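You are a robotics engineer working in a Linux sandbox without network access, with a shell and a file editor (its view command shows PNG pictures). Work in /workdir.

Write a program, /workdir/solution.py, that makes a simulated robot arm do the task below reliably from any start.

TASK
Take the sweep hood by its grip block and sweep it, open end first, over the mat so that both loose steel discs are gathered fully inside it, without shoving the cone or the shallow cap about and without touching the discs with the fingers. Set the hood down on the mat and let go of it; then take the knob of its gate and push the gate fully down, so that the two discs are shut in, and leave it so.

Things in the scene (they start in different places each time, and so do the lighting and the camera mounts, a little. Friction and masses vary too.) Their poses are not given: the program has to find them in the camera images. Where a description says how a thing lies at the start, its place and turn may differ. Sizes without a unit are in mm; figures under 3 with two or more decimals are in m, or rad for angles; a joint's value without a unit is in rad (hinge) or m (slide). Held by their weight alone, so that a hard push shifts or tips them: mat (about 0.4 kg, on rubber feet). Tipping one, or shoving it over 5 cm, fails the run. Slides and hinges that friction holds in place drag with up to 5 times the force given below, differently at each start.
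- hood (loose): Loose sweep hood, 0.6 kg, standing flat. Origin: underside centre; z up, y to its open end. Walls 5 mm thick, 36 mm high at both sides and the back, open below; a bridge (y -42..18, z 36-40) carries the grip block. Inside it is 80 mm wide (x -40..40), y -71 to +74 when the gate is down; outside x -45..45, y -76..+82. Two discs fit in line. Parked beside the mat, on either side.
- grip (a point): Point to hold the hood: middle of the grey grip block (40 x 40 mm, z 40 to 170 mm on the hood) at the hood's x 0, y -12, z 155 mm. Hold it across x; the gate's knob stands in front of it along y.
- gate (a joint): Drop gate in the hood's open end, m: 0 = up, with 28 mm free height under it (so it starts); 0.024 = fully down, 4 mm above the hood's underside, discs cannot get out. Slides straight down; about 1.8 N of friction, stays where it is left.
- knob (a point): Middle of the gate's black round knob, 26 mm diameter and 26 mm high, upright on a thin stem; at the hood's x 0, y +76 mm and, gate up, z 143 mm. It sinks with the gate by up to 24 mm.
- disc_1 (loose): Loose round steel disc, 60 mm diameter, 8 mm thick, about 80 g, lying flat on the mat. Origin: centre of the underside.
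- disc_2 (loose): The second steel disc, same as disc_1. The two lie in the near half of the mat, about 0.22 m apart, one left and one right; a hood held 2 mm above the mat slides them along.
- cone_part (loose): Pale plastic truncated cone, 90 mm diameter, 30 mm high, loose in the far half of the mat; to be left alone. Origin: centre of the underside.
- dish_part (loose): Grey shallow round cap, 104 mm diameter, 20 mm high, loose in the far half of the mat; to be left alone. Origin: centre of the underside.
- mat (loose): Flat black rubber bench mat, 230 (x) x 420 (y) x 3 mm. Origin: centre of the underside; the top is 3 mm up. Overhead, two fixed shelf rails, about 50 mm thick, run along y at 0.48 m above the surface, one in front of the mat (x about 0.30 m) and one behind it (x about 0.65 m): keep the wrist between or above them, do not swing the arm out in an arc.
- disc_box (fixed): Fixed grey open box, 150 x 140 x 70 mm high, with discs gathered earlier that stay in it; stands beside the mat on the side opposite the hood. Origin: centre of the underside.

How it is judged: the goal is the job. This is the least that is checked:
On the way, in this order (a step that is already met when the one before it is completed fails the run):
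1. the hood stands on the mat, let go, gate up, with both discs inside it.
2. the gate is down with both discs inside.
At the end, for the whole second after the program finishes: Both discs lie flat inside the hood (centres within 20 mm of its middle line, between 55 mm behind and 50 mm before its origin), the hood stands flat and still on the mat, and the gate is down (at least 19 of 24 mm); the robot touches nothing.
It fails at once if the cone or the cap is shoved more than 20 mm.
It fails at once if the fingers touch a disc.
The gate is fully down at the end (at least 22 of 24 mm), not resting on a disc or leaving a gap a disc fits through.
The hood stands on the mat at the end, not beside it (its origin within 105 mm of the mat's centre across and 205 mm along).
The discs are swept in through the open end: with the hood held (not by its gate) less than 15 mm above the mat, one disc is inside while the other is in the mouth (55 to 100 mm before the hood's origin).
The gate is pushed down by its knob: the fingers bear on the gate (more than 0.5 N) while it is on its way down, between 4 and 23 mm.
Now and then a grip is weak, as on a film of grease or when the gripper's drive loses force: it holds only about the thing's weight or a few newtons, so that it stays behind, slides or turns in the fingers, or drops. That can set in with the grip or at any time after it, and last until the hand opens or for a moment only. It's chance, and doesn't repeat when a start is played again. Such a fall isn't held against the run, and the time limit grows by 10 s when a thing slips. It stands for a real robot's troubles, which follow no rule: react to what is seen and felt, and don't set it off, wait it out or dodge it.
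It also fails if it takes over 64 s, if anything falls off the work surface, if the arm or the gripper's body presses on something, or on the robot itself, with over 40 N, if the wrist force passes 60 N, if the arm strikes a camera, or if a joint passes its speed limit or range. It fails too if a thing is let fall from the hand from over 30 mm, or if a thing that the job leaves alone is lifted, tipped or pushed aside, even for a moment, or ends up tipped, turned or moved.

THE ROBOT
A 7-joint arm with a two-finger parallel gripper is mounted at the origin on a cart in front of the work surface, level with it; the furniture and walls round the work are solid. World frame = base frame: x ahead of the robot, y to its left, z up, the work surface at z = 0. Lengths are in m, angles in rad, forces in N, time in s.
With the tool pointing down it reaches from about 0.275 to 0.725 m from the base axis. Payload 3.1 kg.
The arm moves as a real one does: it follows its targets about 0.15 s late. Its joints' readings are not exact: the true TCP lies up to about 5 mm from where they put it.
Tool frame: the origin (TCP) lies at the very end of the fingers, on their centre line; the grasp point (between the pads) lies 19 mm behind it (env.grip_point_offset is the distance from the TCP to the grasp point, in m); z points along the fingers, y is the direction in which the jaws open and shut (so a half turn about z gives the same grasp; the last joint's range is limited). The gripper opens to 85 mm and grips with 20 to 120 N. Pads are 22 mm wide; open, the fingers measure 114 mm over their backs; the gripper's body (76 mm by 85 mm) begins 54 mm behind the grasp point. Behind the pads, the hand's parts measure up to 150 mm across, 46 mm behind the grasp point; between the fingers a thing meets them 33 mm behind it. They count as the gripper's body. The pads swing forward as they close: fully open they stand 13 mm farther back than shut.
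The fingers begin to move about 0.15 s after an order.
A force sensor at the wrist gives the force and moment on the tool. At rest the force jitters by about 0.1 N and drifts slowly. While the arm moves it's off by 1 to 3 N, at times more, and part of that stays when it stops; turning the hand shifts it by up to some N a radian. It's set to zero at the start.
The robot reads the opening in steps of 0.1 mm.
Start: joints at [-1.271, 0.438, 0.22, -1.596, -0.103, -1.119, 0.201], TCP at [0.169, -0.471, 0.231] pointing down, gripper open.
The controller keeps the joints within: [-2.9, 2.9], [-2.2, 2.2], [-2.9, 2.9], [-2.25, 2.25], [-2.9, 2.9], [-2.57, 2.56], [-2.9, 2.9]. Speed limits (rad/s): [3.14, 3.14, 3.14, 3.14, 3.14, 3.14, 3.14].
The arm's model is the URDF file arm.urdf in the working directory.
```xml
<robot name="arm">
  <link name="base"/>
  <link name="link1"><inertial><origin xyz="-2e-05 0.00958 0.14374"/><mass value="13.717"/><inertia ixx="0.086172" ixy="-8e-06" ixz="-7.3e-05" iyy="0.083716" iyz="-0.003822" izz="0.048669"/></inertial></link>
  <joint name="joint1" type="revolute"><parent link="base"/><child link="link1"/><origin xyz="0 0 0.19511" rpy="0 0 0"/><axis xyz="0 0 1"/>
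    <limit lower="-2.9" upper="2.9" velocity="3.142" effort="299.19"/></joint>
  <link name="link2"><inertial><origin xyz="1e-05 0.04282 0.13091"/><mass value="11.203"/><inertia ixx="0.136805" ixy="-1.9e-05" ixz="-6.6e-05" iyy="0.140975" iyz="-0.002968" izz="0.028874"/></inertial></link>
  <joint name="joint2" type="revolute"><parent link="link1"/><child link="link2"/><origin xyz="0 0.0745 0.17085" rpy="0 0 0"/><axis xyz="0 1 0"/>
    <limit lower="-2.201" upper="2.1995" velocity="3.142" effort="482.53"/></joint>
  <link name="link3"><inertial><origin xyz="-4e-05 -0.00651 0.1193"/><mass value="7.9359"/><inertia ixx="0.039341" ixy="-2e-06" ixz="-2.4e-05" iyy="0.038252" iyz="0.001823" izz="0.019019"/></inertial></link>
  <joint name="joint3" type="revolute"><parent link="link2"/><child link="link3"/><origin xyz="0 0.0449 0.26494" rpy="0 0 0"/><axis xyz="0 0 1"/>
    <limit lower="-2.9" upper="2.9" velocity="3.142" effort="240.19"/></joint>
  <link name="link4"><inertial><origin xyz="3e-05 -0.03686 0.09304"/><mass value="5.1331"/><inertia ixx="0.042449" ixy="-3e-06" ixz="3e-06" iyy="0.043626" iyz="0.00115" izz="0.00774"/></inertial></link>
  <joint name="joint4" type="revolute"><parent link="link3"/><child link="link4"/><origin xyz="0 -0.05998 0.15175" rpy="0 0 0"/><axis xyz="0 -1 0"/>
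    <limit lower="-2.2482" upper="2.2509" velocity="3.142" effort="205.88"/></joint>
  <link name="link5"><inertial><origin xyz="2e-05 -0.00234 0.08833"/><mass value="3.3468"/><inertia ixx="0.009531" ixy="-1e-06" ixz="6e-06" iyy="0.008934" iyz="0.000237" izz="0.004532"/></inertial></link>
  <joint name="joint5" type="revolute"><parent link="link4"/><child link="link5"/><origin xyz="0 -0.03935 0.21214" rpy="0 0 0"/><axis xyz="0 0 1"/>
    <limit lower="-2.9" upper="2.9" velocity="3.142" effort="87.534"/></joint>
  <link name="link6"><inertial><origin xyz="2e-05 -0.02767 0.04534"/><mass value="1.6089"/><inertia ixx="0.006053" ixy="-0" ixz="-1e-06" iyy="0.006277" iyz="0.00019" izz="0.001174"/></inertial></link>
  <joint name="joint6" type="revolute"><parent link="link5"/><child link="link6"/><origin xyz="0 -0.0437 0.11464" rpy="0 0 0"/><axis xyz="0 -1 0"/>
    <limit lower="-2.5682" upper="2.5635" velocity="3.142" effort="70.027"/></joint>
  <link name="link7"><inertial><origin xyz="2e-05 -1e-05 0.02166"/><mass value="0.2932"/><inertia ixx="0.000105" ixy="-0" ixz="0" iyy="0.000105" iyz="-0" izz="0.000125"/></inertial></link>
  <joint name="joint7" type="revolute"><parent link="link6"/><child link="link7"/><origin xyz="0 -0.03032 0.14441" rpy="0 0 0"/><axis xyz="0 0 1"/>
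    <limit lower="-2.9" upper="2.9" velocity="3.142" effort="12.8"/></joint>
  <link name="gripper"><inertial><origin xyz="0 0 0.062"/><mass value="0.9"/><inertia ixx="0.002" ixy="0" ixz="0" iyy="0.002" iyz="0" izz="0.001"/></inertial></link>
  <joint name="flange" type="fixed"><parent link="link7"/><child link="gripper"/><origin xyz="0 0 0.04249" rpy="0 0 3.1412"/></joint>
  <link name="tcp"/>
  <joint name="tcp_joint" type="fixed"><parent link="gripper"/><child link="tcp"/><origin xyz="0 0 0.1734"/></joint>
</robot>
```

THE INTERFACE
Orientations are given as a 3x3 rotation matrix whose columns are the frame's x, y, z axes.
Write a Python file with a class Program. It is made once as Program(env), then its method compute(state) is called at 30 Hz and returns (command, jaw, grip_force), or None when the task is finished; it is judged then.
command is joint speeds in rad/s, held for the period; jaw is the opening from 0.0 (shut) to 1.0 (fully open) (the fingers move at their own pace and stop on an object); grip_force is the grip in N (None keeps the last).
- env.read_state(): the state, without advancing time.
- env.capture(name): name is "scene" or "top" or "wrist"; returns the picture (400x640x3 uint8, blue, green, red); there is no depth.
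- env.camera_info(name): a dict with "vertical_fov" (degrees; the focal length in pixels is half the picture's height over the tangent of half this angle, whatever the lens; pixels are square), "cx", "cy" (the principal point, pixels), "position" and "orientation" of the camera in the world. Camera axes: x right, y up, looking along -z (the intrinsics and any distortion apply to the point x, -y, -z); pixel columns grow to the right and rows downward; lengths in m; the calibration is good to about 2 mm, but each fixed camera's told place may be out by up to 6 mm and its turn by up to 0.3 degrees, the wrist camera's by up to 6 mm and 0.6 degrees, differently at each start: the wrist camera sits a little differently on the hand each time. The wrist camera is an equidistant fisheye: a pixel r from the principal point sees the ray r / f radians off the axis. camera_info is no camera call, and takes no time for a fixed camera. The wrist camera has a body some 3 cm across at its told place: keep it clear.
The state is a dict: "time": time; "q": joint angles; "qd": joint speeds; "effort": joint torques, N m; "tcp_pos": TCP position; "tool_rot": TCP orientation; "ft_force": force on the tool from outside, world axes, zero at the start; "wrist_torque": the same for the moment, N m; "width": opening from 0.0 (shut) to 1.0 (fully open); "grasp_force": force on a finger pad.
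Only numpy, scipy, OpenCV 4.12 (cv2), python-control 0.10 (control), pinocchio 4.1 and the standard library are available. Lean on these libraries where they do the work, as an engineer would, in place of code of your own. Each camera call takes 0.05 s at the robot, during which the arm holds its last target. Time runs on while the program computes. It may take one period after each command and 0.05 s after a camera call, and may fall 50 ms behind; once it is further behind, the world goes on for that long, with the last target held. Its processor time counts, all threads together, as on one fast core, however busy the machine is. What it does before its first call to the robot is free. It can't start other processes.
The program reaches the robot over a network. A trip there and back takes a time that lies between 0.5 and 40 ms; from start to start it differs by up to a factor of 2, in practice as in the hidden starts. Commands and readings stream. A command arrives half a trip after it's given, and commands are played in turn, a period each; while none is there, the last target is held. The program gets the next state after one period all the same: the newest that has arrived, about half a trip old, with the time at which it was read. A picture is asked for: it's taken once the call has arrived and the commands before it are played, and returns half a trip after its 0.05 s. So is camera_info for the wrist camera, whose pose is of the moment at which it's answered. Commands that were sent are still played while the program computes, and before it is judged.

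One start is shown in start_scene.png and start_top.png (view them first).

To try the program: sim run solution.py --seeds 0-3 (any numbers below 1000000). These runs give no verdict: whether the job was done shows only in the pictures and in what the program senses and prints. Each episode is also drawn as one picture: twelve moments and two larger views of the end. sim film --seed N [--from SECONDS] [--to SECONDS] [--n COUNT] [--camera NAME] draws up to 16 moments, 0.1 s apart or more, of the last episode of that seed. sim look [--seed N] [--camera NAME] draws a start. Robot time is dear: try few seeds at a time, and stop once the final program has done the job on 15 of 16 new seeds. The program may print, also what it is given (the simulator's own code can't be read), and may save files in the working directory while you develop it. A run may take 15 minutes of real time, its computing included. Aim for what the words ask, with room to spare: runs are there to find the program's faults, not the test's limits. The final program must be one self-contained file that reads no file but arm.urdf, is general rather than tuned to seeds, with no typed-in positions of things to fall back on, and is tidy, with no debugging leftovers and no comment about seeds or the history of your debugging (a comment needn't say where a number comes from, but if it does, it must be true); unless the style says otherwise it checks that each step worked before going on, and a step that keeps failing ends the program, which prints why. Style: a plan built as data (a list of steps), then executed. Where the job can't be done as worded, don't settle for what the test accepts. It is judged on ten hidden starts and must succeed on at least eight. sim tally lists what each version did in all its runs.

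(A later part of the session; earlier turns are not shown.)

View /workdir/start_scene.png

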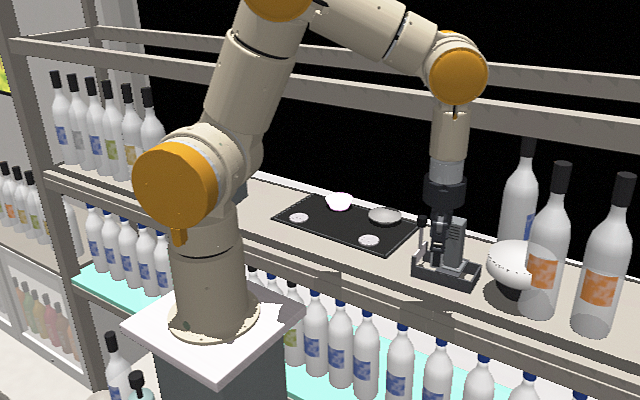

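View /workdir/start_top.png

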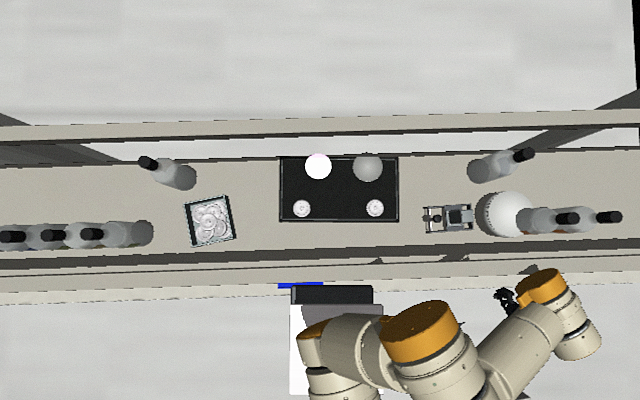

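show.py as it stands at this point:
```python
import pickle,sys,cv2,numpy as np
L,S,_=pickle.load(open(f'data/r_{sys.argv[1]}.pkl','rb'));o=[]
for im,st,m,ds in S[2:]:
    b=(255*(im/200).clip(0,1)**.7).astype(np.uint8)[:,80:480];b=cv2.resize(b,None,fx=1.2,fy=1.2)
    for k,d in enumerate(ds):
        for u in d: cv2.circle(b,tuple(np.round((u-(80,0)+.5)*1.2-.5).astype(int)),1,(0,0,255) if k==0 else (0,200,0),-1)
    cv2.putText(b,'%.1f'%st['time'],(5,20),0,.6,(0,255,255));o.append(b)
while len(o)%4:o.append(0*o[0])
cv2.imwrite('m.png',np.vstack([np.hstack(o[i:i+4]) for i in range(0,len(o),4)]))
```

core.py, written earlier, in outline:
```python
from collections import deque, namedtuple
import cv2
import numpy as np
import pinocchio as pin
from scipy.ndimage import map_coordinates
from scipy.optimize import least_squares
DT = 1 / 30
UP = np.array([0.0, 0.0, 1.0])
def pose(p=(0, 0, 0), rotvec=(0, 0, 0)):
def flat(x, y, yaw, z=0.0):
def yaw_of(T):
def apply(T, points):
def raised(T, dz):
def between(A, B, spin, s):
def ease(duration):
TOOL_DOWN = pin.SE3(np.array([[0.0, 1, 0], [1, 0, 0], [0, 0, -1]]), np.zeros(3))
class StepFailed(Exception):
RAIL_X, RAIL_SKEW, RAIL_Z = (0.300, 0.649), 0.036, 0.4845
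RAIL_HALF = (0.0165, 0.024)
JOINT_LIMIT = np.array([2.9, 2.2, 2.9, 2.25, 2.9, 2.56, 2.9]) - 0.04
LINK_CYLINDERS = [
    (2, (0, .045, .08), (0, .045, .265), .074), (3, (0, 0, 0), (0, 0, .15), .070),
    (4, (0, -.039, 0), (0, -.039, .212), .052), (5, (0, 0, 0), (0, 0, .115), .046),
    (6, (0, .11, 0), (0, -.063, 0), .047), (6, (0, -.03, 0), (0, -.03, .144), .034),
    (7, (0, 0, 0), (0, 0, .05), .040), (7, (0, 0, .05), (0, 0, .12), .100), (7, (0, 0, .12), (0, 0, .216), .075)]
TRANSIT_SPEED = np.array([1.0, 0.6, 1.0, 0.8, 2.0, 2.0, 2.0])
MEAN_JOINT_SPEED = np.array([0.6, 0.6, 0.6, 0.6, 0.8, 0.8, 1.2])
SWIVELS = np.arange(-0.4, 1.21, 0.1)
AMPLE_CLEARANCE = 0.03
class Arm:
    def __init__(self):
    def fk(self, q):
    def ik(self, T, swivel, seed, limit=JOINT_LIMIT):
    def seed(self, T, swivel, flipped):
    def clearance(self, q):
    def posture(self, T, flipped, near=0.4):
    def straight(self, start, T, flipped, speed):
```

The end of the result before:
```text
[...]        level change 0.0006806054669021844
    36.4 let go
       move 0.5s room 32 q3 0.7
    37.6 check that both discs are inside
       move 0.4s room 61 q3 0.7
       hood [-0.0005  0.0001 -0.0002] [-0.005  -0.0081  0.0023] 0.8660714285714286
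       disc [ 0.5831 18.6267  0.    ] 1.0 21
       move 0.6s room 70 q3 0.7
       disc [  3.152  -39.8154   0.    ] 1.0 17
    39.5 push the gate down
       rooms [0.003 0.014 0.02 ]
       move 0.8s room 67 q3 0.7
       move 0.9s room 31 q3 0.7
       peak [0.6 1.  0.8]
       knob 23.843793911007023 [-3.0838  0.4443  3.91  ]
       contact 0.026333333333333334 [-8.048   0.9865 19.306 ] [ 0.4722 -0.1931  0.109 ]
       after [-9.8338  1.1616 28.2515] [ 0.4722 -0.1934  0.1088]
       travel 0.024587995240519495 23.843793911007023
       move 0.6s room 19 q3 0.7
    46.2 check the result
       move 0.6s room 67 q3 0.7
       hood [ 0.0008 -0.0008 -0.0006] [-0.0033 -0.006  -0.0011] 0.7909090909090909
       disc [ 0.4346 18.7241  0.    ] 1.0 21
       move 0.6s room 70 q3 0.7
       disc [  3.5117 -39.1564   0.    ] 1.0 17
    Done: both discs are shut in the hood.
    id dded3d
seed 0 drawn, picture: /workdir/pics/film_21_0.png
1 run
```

```bash
cd /workdir; python3 show.py dded3d; cat > lg.py <<'E'
import pickle,sys,numpy as np
from core import *
np.set_printoptions(precision=1,suppress=True,linewidth=200)
L,S,_=pickle.load(open(f'data/r_{sys.argv[1]}.pkl','rb'));A=Arm()
for st,q,j in L[::int(sys.argv[4]) if len(sys.argv)>4 else 1]:
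    if float(sys.argv[2])<st['time']<float(sys.argv[3]): print('%.2f'%st['time'],A.fk(q).translation*1000,st['tcp_pos']*1000,st['ft_force'],(st['q']-q)*1000,'%.1f %.0f'%(st['width']*85,st['grasp_force']))
E
python3 lg.py dded3d 24.5 28
```

View /workdir/m.png

View /workdir/pics/film_21_0.png

```text
24.53 [466.3 156.9 146.9] [466.1 157.4 146.8] [ 1.5 -0.9 -6.3] [ 0.9  0.3 -0.   0.  -0.  -0.1  0.3] 38.5 92
24.65 [466.3 156.9 146.9] [466.1 157.3 146.7] [ 1.3 -0.6 -6.3] [ 0.7  0.3 -0.  -0.1 -0.  -0.1  0.2] 38.5 92
24.68 [466.3 156.9 146.7] [466.1 157.2 146.8] [ 1.4 -0.5 -6.4] [ 0.5 -0.1 -0.  -0.   0.4  0.2 -0.1] 38.5 92
24.72 [466.3 156.9 146.5] [466.1 157.2 146.8] [ 1.2 -0.7 -6.5] [ 0.4 -0.5 -0.   0.1  0.7  0.6 -0.4] 38.5 92
24.75 [466.3 156.9 146.3] [466.1 157.1 146.8] [ 1.2 -0.7 -6.4] [ 0.3 -0.9 -0.   0.2  1.1  0.9 -0.7] 38.5 92
24.78 [466.3 156.9 146.1] [466.1 157.1 146.7] [ 1.2 -0.6 -6.4] [ 0.1 -1.3 -0.   0.3  1.5  1.3 -1. ] 38.5 92
24.82 [466.3 156.9 145.9] [466.1 157.  146.7] [ 1.2 -0.6 -6.4] [ 0.  -1.6 -0.   0.4  1.9  1.7 -1.3] 38.5 92
24.85 [466.3 156.9 145.7] [466.1 157.  146.7] [ 1.1 -0.8 -6.4] [-0.1 -2.  -0.   0.4  2.3  1.9 -1.6] 38.5 92
24.88 [466.3 156.9 145.5] [466.2 157.1 146.7] [ 1.3 -0.6 -6.4] [-0.1 -2.4 -0.1  0.4  2.6  1.7 -1.9] 38.5 92
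24.92 [466.3 156.9 145.3] [466.3 157.2 146.7] [ 1.4 -0.5 -6.5] [-0.2 -2.8 -0.   0.4  3.   1.5 -2.2] 38.5 92
24.95 [466.3 156.9 145.1] [466.4 157.3 146.6] [ 1.5 -0.6 -6.6] [-0.2 -3.2 -0.   0.4  3.4  1.4 -2.6] 38.5 92
24.98 [466.3 156.9 144.9] [466.4 157.3 146.6] [ 1.3 -0.6 -6.4] [-0.2 -3.5 -0.   0.4  3.8  1.6 -2.9] 38.5 92
25.02 [466.3 156.9 144.7] [466.4 157.4 146.6] [ 1.3 -0.6 -6.4] [-0.3 -3.9 -0.   0.4  4.2  1.7 -3.2] 38.5 92
25.05 [466.3 156.9 144.5] [466.4 157.4 146.5] [ 1.4 -0.7 -6.6] [-0.4 -4.3 -0.   0.4  4.5  1.7 -3.5] 38.5 92
25.08 [466.3 156.9 144.3] [466.4 157.4 146.5] [ 1.3 -0.5 -6.8] [-0.4 -4.7 -0.   0.4  4.9  1.7 -3. ] 38.5 92
25.12 [466.3 156.9 144.1] [466.5 157.5 146.5] [ 1.3 -0.8 -6.6] [-0.5 -5.  -0.   0.4  5.3  1.7 -2.8] 38.5 92
25.15 [466.3 156.9 143.9] [466.5 157.6 146.5] [ 1.3 -0.5 -6.6] [-0.5 -5.4 -0.   0.4  5.7  1.7 -2.6] 38.5 92
25.18 [466.3 156.9 143.7] [466.7 157.5 146.4] [ 1.2 -0.4 -6.8] [-0.5 -5.8  0.   0.4  5.4  1.7 -2.5] 38.5 92
25.22 [466.3 156.9 143.5] [466.8 157.2 146.3] [ 1.5 -0.8 -6.4] [-0.6 -6.2  0.   0.4  4.7  1.7 -2.3] 38.5 92
25.25 [466.3 156.9 143.3] [467.  157.  146.2] [ 1.6 -1.3 -6.3] [-0.6 -6.4 -0.   0.5  4.1  1.7 -2.2] 38.5 92
25.28 [466.3 156.9 143.1] [467.1 156.9 145.9] [ 1.6 -1.1 -6.2] [-0.7 -6.2 -0.   0.5  3.7  1.7 -2.1] 38.5 92
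25.32 [466.3 156.9 142.9] [467.  156.9 145.4] [ 1.3 -0.5 -6.5] [-0.7 -5.6  0.   0.5  3.5  1.7 -2. ] 38.5 92
25.35 [466.3 156.9 142.7] [466.8 156.8 145. ] [ 0.8 -0.5 -6.7] [-0.8 -5.  -0.   0.4  3.4  1.7 -1.9] 38.5 92
25.38 [466.3 156.9 142.5] [466.7 156.8 144.5] [ 1.2 -0.5 -6.8] [-0.9 -4.5 -0.   0.4  3.2  1.8 -1.9] 38.5 92
25.42 [466.3 156.9 142.3] [466.6 156.7 144.1] [ 1.7 -0.4 -6.6] [-0.9 -3.9 -0.   0.3  3.   1.8 -1.8] 38.5 92
25.45 [466.3 156.9 142.1] [466.5 156.7 143.7] [ 1.5 -0.5 -6.7] [-1.  -3.4 -0.   0.3  2.8  1.8 -1.7] 38.5 92
25.48 [466.3 156.9 141.9] [466.4 156.7 143.4] [ 1.   0.3 -3.9] [-1.  -3.1  0.   0.3  2.9  1.7 -1.9] 38.5 93
25.52 [466.3 156.9 141.7] [466.5 157.  143.2] [ 0.7  0.7 -2. ] [-1.  -3.   0.2  0.6  3.2  1.7 -1.5] 38.5 93
25.55 [466.5 157.3 143. ] [466.5 157.1 143.1] [-0.   1.   0.3] [-0.2 -0.2 -0.  -0.1  0.   0.2 -0.7] 38.5 93
25.58 [466.5 157.3 143. ] [466.5 157.3 143. ] [-0.3  2.   2.7] [-0.1  0.2  0.1  0.  -0.  -0.  -0.3] 38.5 93
25.62 [466.5 157.3 143. ] [466.6 157.4 142.9] [-0.9  2.6  5.1] [-0.1  0.5  0.2  0.1 -0.  -0.2  0. ] 38.5 94
25.65 [466.5 157.3 143. ] [466.6 157.4 142.9] [-1.1  2.6  5.2] [-0.1  0.5  0.2  0.1 -0.  -0.2  0.1] 38.5 94
25.68 [466.5 157.3 143. ] [466.6 157.4 142.9] [-1.2  2.4  4.5] [-0.1  0.4  0.2  0.1 -0.1 -0.2  0.2] 38.5 94
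25.72 [466.5 157.3 143. ] [466.6 157.4 142.9] [-1.3  2.6  4.9] [-0.1  0.4  0.2  0.1 -0.  -0.2  0.2] 38.5 94
25.75 [466.5 157.3 143. ] [466.6 157.4 142.9] [-1.2  2.6  5.5] [-0.1  0.5  0.2  0.1 -0.  -0.2  0.2] 38.5 94
25.78 [466.5 157.3 143. ] [466.6 157.4 142.9] [-1.   2.6  5. ] [-0.1  0.4  0.2  0.1 -0.1 -0.2  0.2] 38.5 94
25.82 [466.5 157.3 143. ] [466.6 157.4 142.9] [-1.2  2.4  4.8] [-0.1  0.4  0.2  0.1 -0.1 -0.2  0.2] 38.5 94
25.85 [466.5 157.3 143. ] [466.6 157.4 142.9] [-1.2  2.5  5.1] [-0.1  0.4  0.2  0.1 -0.  -0.2  0.2] 38.5 94
25.88 [466.5 157.3 143. ] [466.6 157.4 142.9] [-1.1  2.6  5.1] [-0.1  0.4  0.2  0.1 -0.  -0.2  0.2] 38.5 94
25.92 [466.5 157.3 143. ] [466.6 157.4 142.9] [-1.1  2.5  4.8] [-0.1  0.4  0.2  0.1 -0.1 -0.2  0.2] 38.5 94
25.95 [466.5 157.3 143. ] [466.6 157.4 142.9] [-1.1  2.6  5. ] [-0.1  0.4  0.2  0.1 -0.1 -0.2  0.2] 38.5 94
25.98 [466.5 157.3 143. ] [466.6 157.4 142.9] [-1.1  2.6  5.2] [-0.1  0.4  0.2  0.1 -0.  -0.2  0.2] 38.5 94
26.02 [466.5 157.3 143. ] [466.6 157.4 142.9] [-1.1  2.5  5. ] [-0.1  0.4  0.2  0.1 -0.1 -0.2  0.2] 38.5 94
26.05 [466.5 157.3 143. ] [466.6 157.4 142.9] [-1.1  2.5  5. ] [-0.1  0.4  0.2  0.1 -0.1 -0.2  0.2] 38.5 94
26.08 [466.5 157.3 143. ] [466.6 157.4 142.9] [-1.2  2.6  5. ] [-0.1  0.4  0.2  0.1 -0.1 -0.2  0.2] 38.5 94
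26.20 [466.5 157.3 143. ] [466.6 157.4 142.9] [-1.3  2.4  5. ] [-0.1  0.5  0.2  0.1 -0.1 -0.2  0.2] 38.5 94
26.23 [466.5 157.3 143.1] [466.6 157.4 142.9] [-1.1  2.4  5.1] [-0.1  0.6  0.2  0.  -0.3 -0.4  0.4] 38.5 94
26.27 [466.5 157.3 143.3] [466.5 157.4 142.9] [-0.9  2.6  5.4] [-0.1  1.   0.3 -0.2 -0.7 -0.8  0.6] 38.5 94
26.30 [466.5 157.3 143.6] [466.5 157.4 142.8] [-0.6  2.7  5.3] [ 0.   1.5  0.3 -0.6 -1.3 -1.4  1. ] 38.5 94
26.33 [466.5 157.3 144. ] [466.5 157.4 142.8] [-0.5  2.6  5.5] [ 0.1  2.2  0.4 -0.9 -2.1 -2.1  1.5] 38.5 94
26.37 [466.5 157.3 144.4] [466.5 157.4 142.8] [-0.7  2.5  5.7] [ 0.2  3.   0.4 -1.1 -2.8 -2.8  2.2] 38.5 94
26.40 [466.5 157.3 144.8] [466.5 157.4 142.8] [-0.7  2.7  5.8] [ 0.2  3.7  0.5 -1.3 -3.6 -3.5  2.8] 38.5 94
26.43 [466.5 157.3 145.1] [466.5 157.4 142.8] [-0.7  2.6  5.6] [ 0.3  4.3  0.5 -1.5 -4.2 -4.   3.3] 38.5 94
26.47 [466.5 157.3 145.3] [466.5 157.4 142.8] [-0.5  2.6  5.5] [ 0.3  4.7  0.6 -1.7 -4.6 -4.3  3.6] 38.5 94
26.50 [466.5 157.3 145.4] [466.5 157.4 142.8] [-0.7  2.6  5.8] [ 0.3  4.8  0.6 -1.7 -4.8 -4.5  3.7] 38.5 94
26.53 [466.5 157.3 145.4] [466.5 157.4 142.8] [-0.6  2.6  5.7] [ 0.3  4.9  0.6 -1.7 -4.8 -4.5  3.8] 38.5 94
26.57 [466.5 157.3 145.4] [466.5 157.4 142.8] [-0.7  2.6  5.7] [ 0.3  4.9  0.6 -1.7 -4.8 -4.5  3.8] 38.5 94
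26.60 [466.5 157.3 145.4] [466.5 157.4 142.8] [-0.8  2.5  5.5] [ 0.3  4.9  0.6 -1.7 -4.8 -4.5  3.8] 38.5 94
26.63 [466.5 157.3 145.4] [466.5 157.4 142.8] [-0.8  2.7  5.5] [ 0.3  4.9  0.6 -1.7 -4.8 -4.5  3.5] 38.5 94
26.67 [466.5 157.3 145.4] [466.4 157.4 142.8] [-0.8  2.7  5.7] [ 0.3  4.9  0.6 -1.8 -4.8 -4.5  3.2] 38.5 94
26.70 [466.5 157.3 145.4] [466.4 157.4 142.8] [-0.8  2.7  5.7] [ 0.3  4.9  0.6 -1.8 -4.8 -4.5  3.2] 38.5 94
26.73 [466.5 157.3 145.4] [466.4 157.4 142.8] [-0.8  2.6  5.7] [ 0.3  4.9  0.6 -1.8 -4.8 -4.5  3.1] 38.5 94
26.77 [466.5 157.3 145.4] [466.4 157.4 142.8] [-0.8  2.5  5.6] [ 0.3  4.9  0.6 -1.8 -4.8 -4.5  3.1] 38.5 94
26.80 [466.5 157.3 145.4] [466.4 157.4 142.8] [-0.9  2.4  5.6] [ 0.3  4.9  0.6 -1.8 -4.8 -4.5  3. ] 38.5 94
26.92 [466.5 157.3 145.4] [466.4 157.4 142.8] [-0.9  2.5  5.7] [ 0.3  4.9  0.6 -1.8 -4.8 -4.5  3. ] 38.5 94
26.95 [466.5 157.2 145.4] [466.4 157.4 142.8] [-0.9  2.4  5.6] [ 0.4  4.9  0.6 -1.7 -4.8 -4.5  3. ] 38.5 94
26.98 [466.5 157.2 145.4] [466.4 157.4 142.8] [-0.9  2.4  5.6] [ 0.5  4.9  0.6 -1.7 -4.8 -4.4  3.1] 38.5 94
27.02 [466.6 157.1 145.4] [466.4 157.4 142.8] [-0.8  2.4  5.9] [ 0.7  5.   0.6 -1.6 -4.8 -4.4  3.3] 38.5 94
27.05 [466.6 156.9 145.4] [466.4 157.4 142.8] [-1.   2.5  5.7] [ 1.   5.1  0.6 -1.4 -4.8 -4.3  3.6] 38.5 94
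27.08 [466.6 156.7 145.4] [466.4 157.4 142.8] [-0.9  2.4  5.7] [ 1.5  5.2  0.6 -1.2 -4.9 -4.1  4. ] 38.5 94
27.12 [466.6 156.4 145.4] [466.4 157.4 142.8] [-0.8  2.6  5.5] [ 2.2  5.4  0.6 -0.9 -5.  -3.9  4.5] 38.5 94
27.15 [466.6 156.  145.4] [466.4 157.4 142.8] [-0.9  2.5  5.7] [ 3.1  5.6  0.6 -0.4 -5.1 -3.7  5.2] 38.5 94
27.18 [466.6 155.5 145.4] [466.4 157.4 142.8] [-1.   2.5  5.7] [ 4.2  5.9  0.6  0.1 -5.2 -3.4  6. ] 38.5 94
27.22 [466.6 154.9 145.4] [466.4 157.4 142.8] [-1.1  2.5  5.7] [ 5.6  6.3  0.6  0.7 -5.3 -3.   6.9] 38.5 94
27.25 [466.6 154.2 145.4] [466.4 157.4 142.8] [-1.   2.5  5.5] [ 7.1  6.7  0.6  1.5 -5.5 -2.5  8. ] 38.5 94
27.28 [466.7 153.3 145.4] [466.4 157.3 142.8] [-1.4  3.1  6.1] [ 8.7  7.2  0.7  2.4 -5.5 -2.   9.1] 38.5 94
27.32 [466.7 152.4 145.4] [466.5 157.2 142.9] [-1.6  3.8  7. ] [10.1  7.7  0.8  3.4 -5.  -1.5 10.3] 38.5 94
27.35 [466.7 151.2 145.4] [466.5 157.  143. ] [-1.8  4.8  9.2] [11.6  8.3  0.9  4.4 -4.5 -1.  11.3] 38.5 94
27.38 [466.7 150.  145.4] [466.4 156.8 143. ] [-2.   6.2 11.3] [13.4  8.9  1.2  5.4 -4.  -0.5 12.3] 38.5 95
27.42 [466.8 148.6 145.4] [466.4 156.5 143.1] [-2.1  7.7 13.3] [15.3  9.4  1.4  6.3 -3.5  0.1 13.3] 38.5 95
27.45 [466.3 156.  143.3] [466.4 156.1 143.3] [-2.2  9.1 14.5] [ 0.5  0.1 -0.1  0.3 -0.4  0.1  0.9] 38.5 95
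27.48 [466.3 156.  143.3] [466.3 155.6 143.4] [-2.7 11.  16.1] [-1.3 -0.6  0.1 -0.5  0.7 -0.1 -1.6] 38.5 95
27.52 [466.3 156.  143.3] [466.4 155.1 143.6] [-3.3 12.9 18.9] [-3.1 -1.2  0.3 -1.1  1.9 -0.5 -3.4] 38.5 95
27.55 [466.3 156.  143.3] [466.5 155.1 143.6] [-3.7 12.3 19. ] [-3.6 -1.1  0.3 -1.1  2.3 -1.  -2.8] 38.5 95
27.58 [466.3 156.  143.3] [466.3 155.6 143.4] [-2.8 11.  15.8] [-3.  -0.8  0.9 -1.5  1.7 -1.3 -2.8] 38.5 95
27.62 [466.3 156.  143.3] [466.2 155.7 143.4] [-2.6  9.5 12.6] [-2.7 -0.9  1.2 -1.7  1.3 -1.4 -2.7] 38.5 95
27.65 [466.3 156.  143.3] [466.4 155.6 143.5] [-3.3  9.7 14.5] [-3.2 -1.   1.2 -1.5  1.6 -1.2 -2.5] 38.5 95
27.68 [466.3 156.  143.3] [466.5 155.5 143.5] [-3.3 10.3 15.4] [-3.5 -0.9  1.3 -1.4  1.7 -1.3 -1.9] 38.5 95
27.72 [466.3 156.  143.3] [466.4 155.7 143.5] [-2.6  9.7 13.6] [-3.1 -0.8  1.4 -1.6  1.4 -1.4 -1.8] 38.5 95
27.83 [466.3 156.  143.3] [466.4 155.6 143.5] [-3.1  9.9 14.3] [-3.2 -0.8  1.3 -1.5  1.5 -1.4 -1.3] 38.5 95
27.87 [466.3 156.  143.4] [466.4 155.7 143.5] [-2.8  9.2 13.4] [-3.1 -0.7  1.4 -1.7  1.1 -1.6 -1.1] 38.5 95
27.90 [466.3 156.  143.6] [466.4 155.7 143.5] [-2.8  9.4 13.8] [-3.2 -0.3  1.6 -1.7  0.8 -1.8 -0.7] 38.5 95
27.93 [466.3 156.  143.8] [466.4 155.6 143.5] [-3.2  9.7 14.7] [-3.4  0.2  1.8 -1.9  0.2 -2.3 -0.1] 38.5 95
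27.97 [466.3 156.  144.2] [466.4 155.6 143.5] [-3.1  9.5 14. ] [-3.4  0.9  2.  -2.1 -0.6 -2.8  0.5] 38.5 95
```

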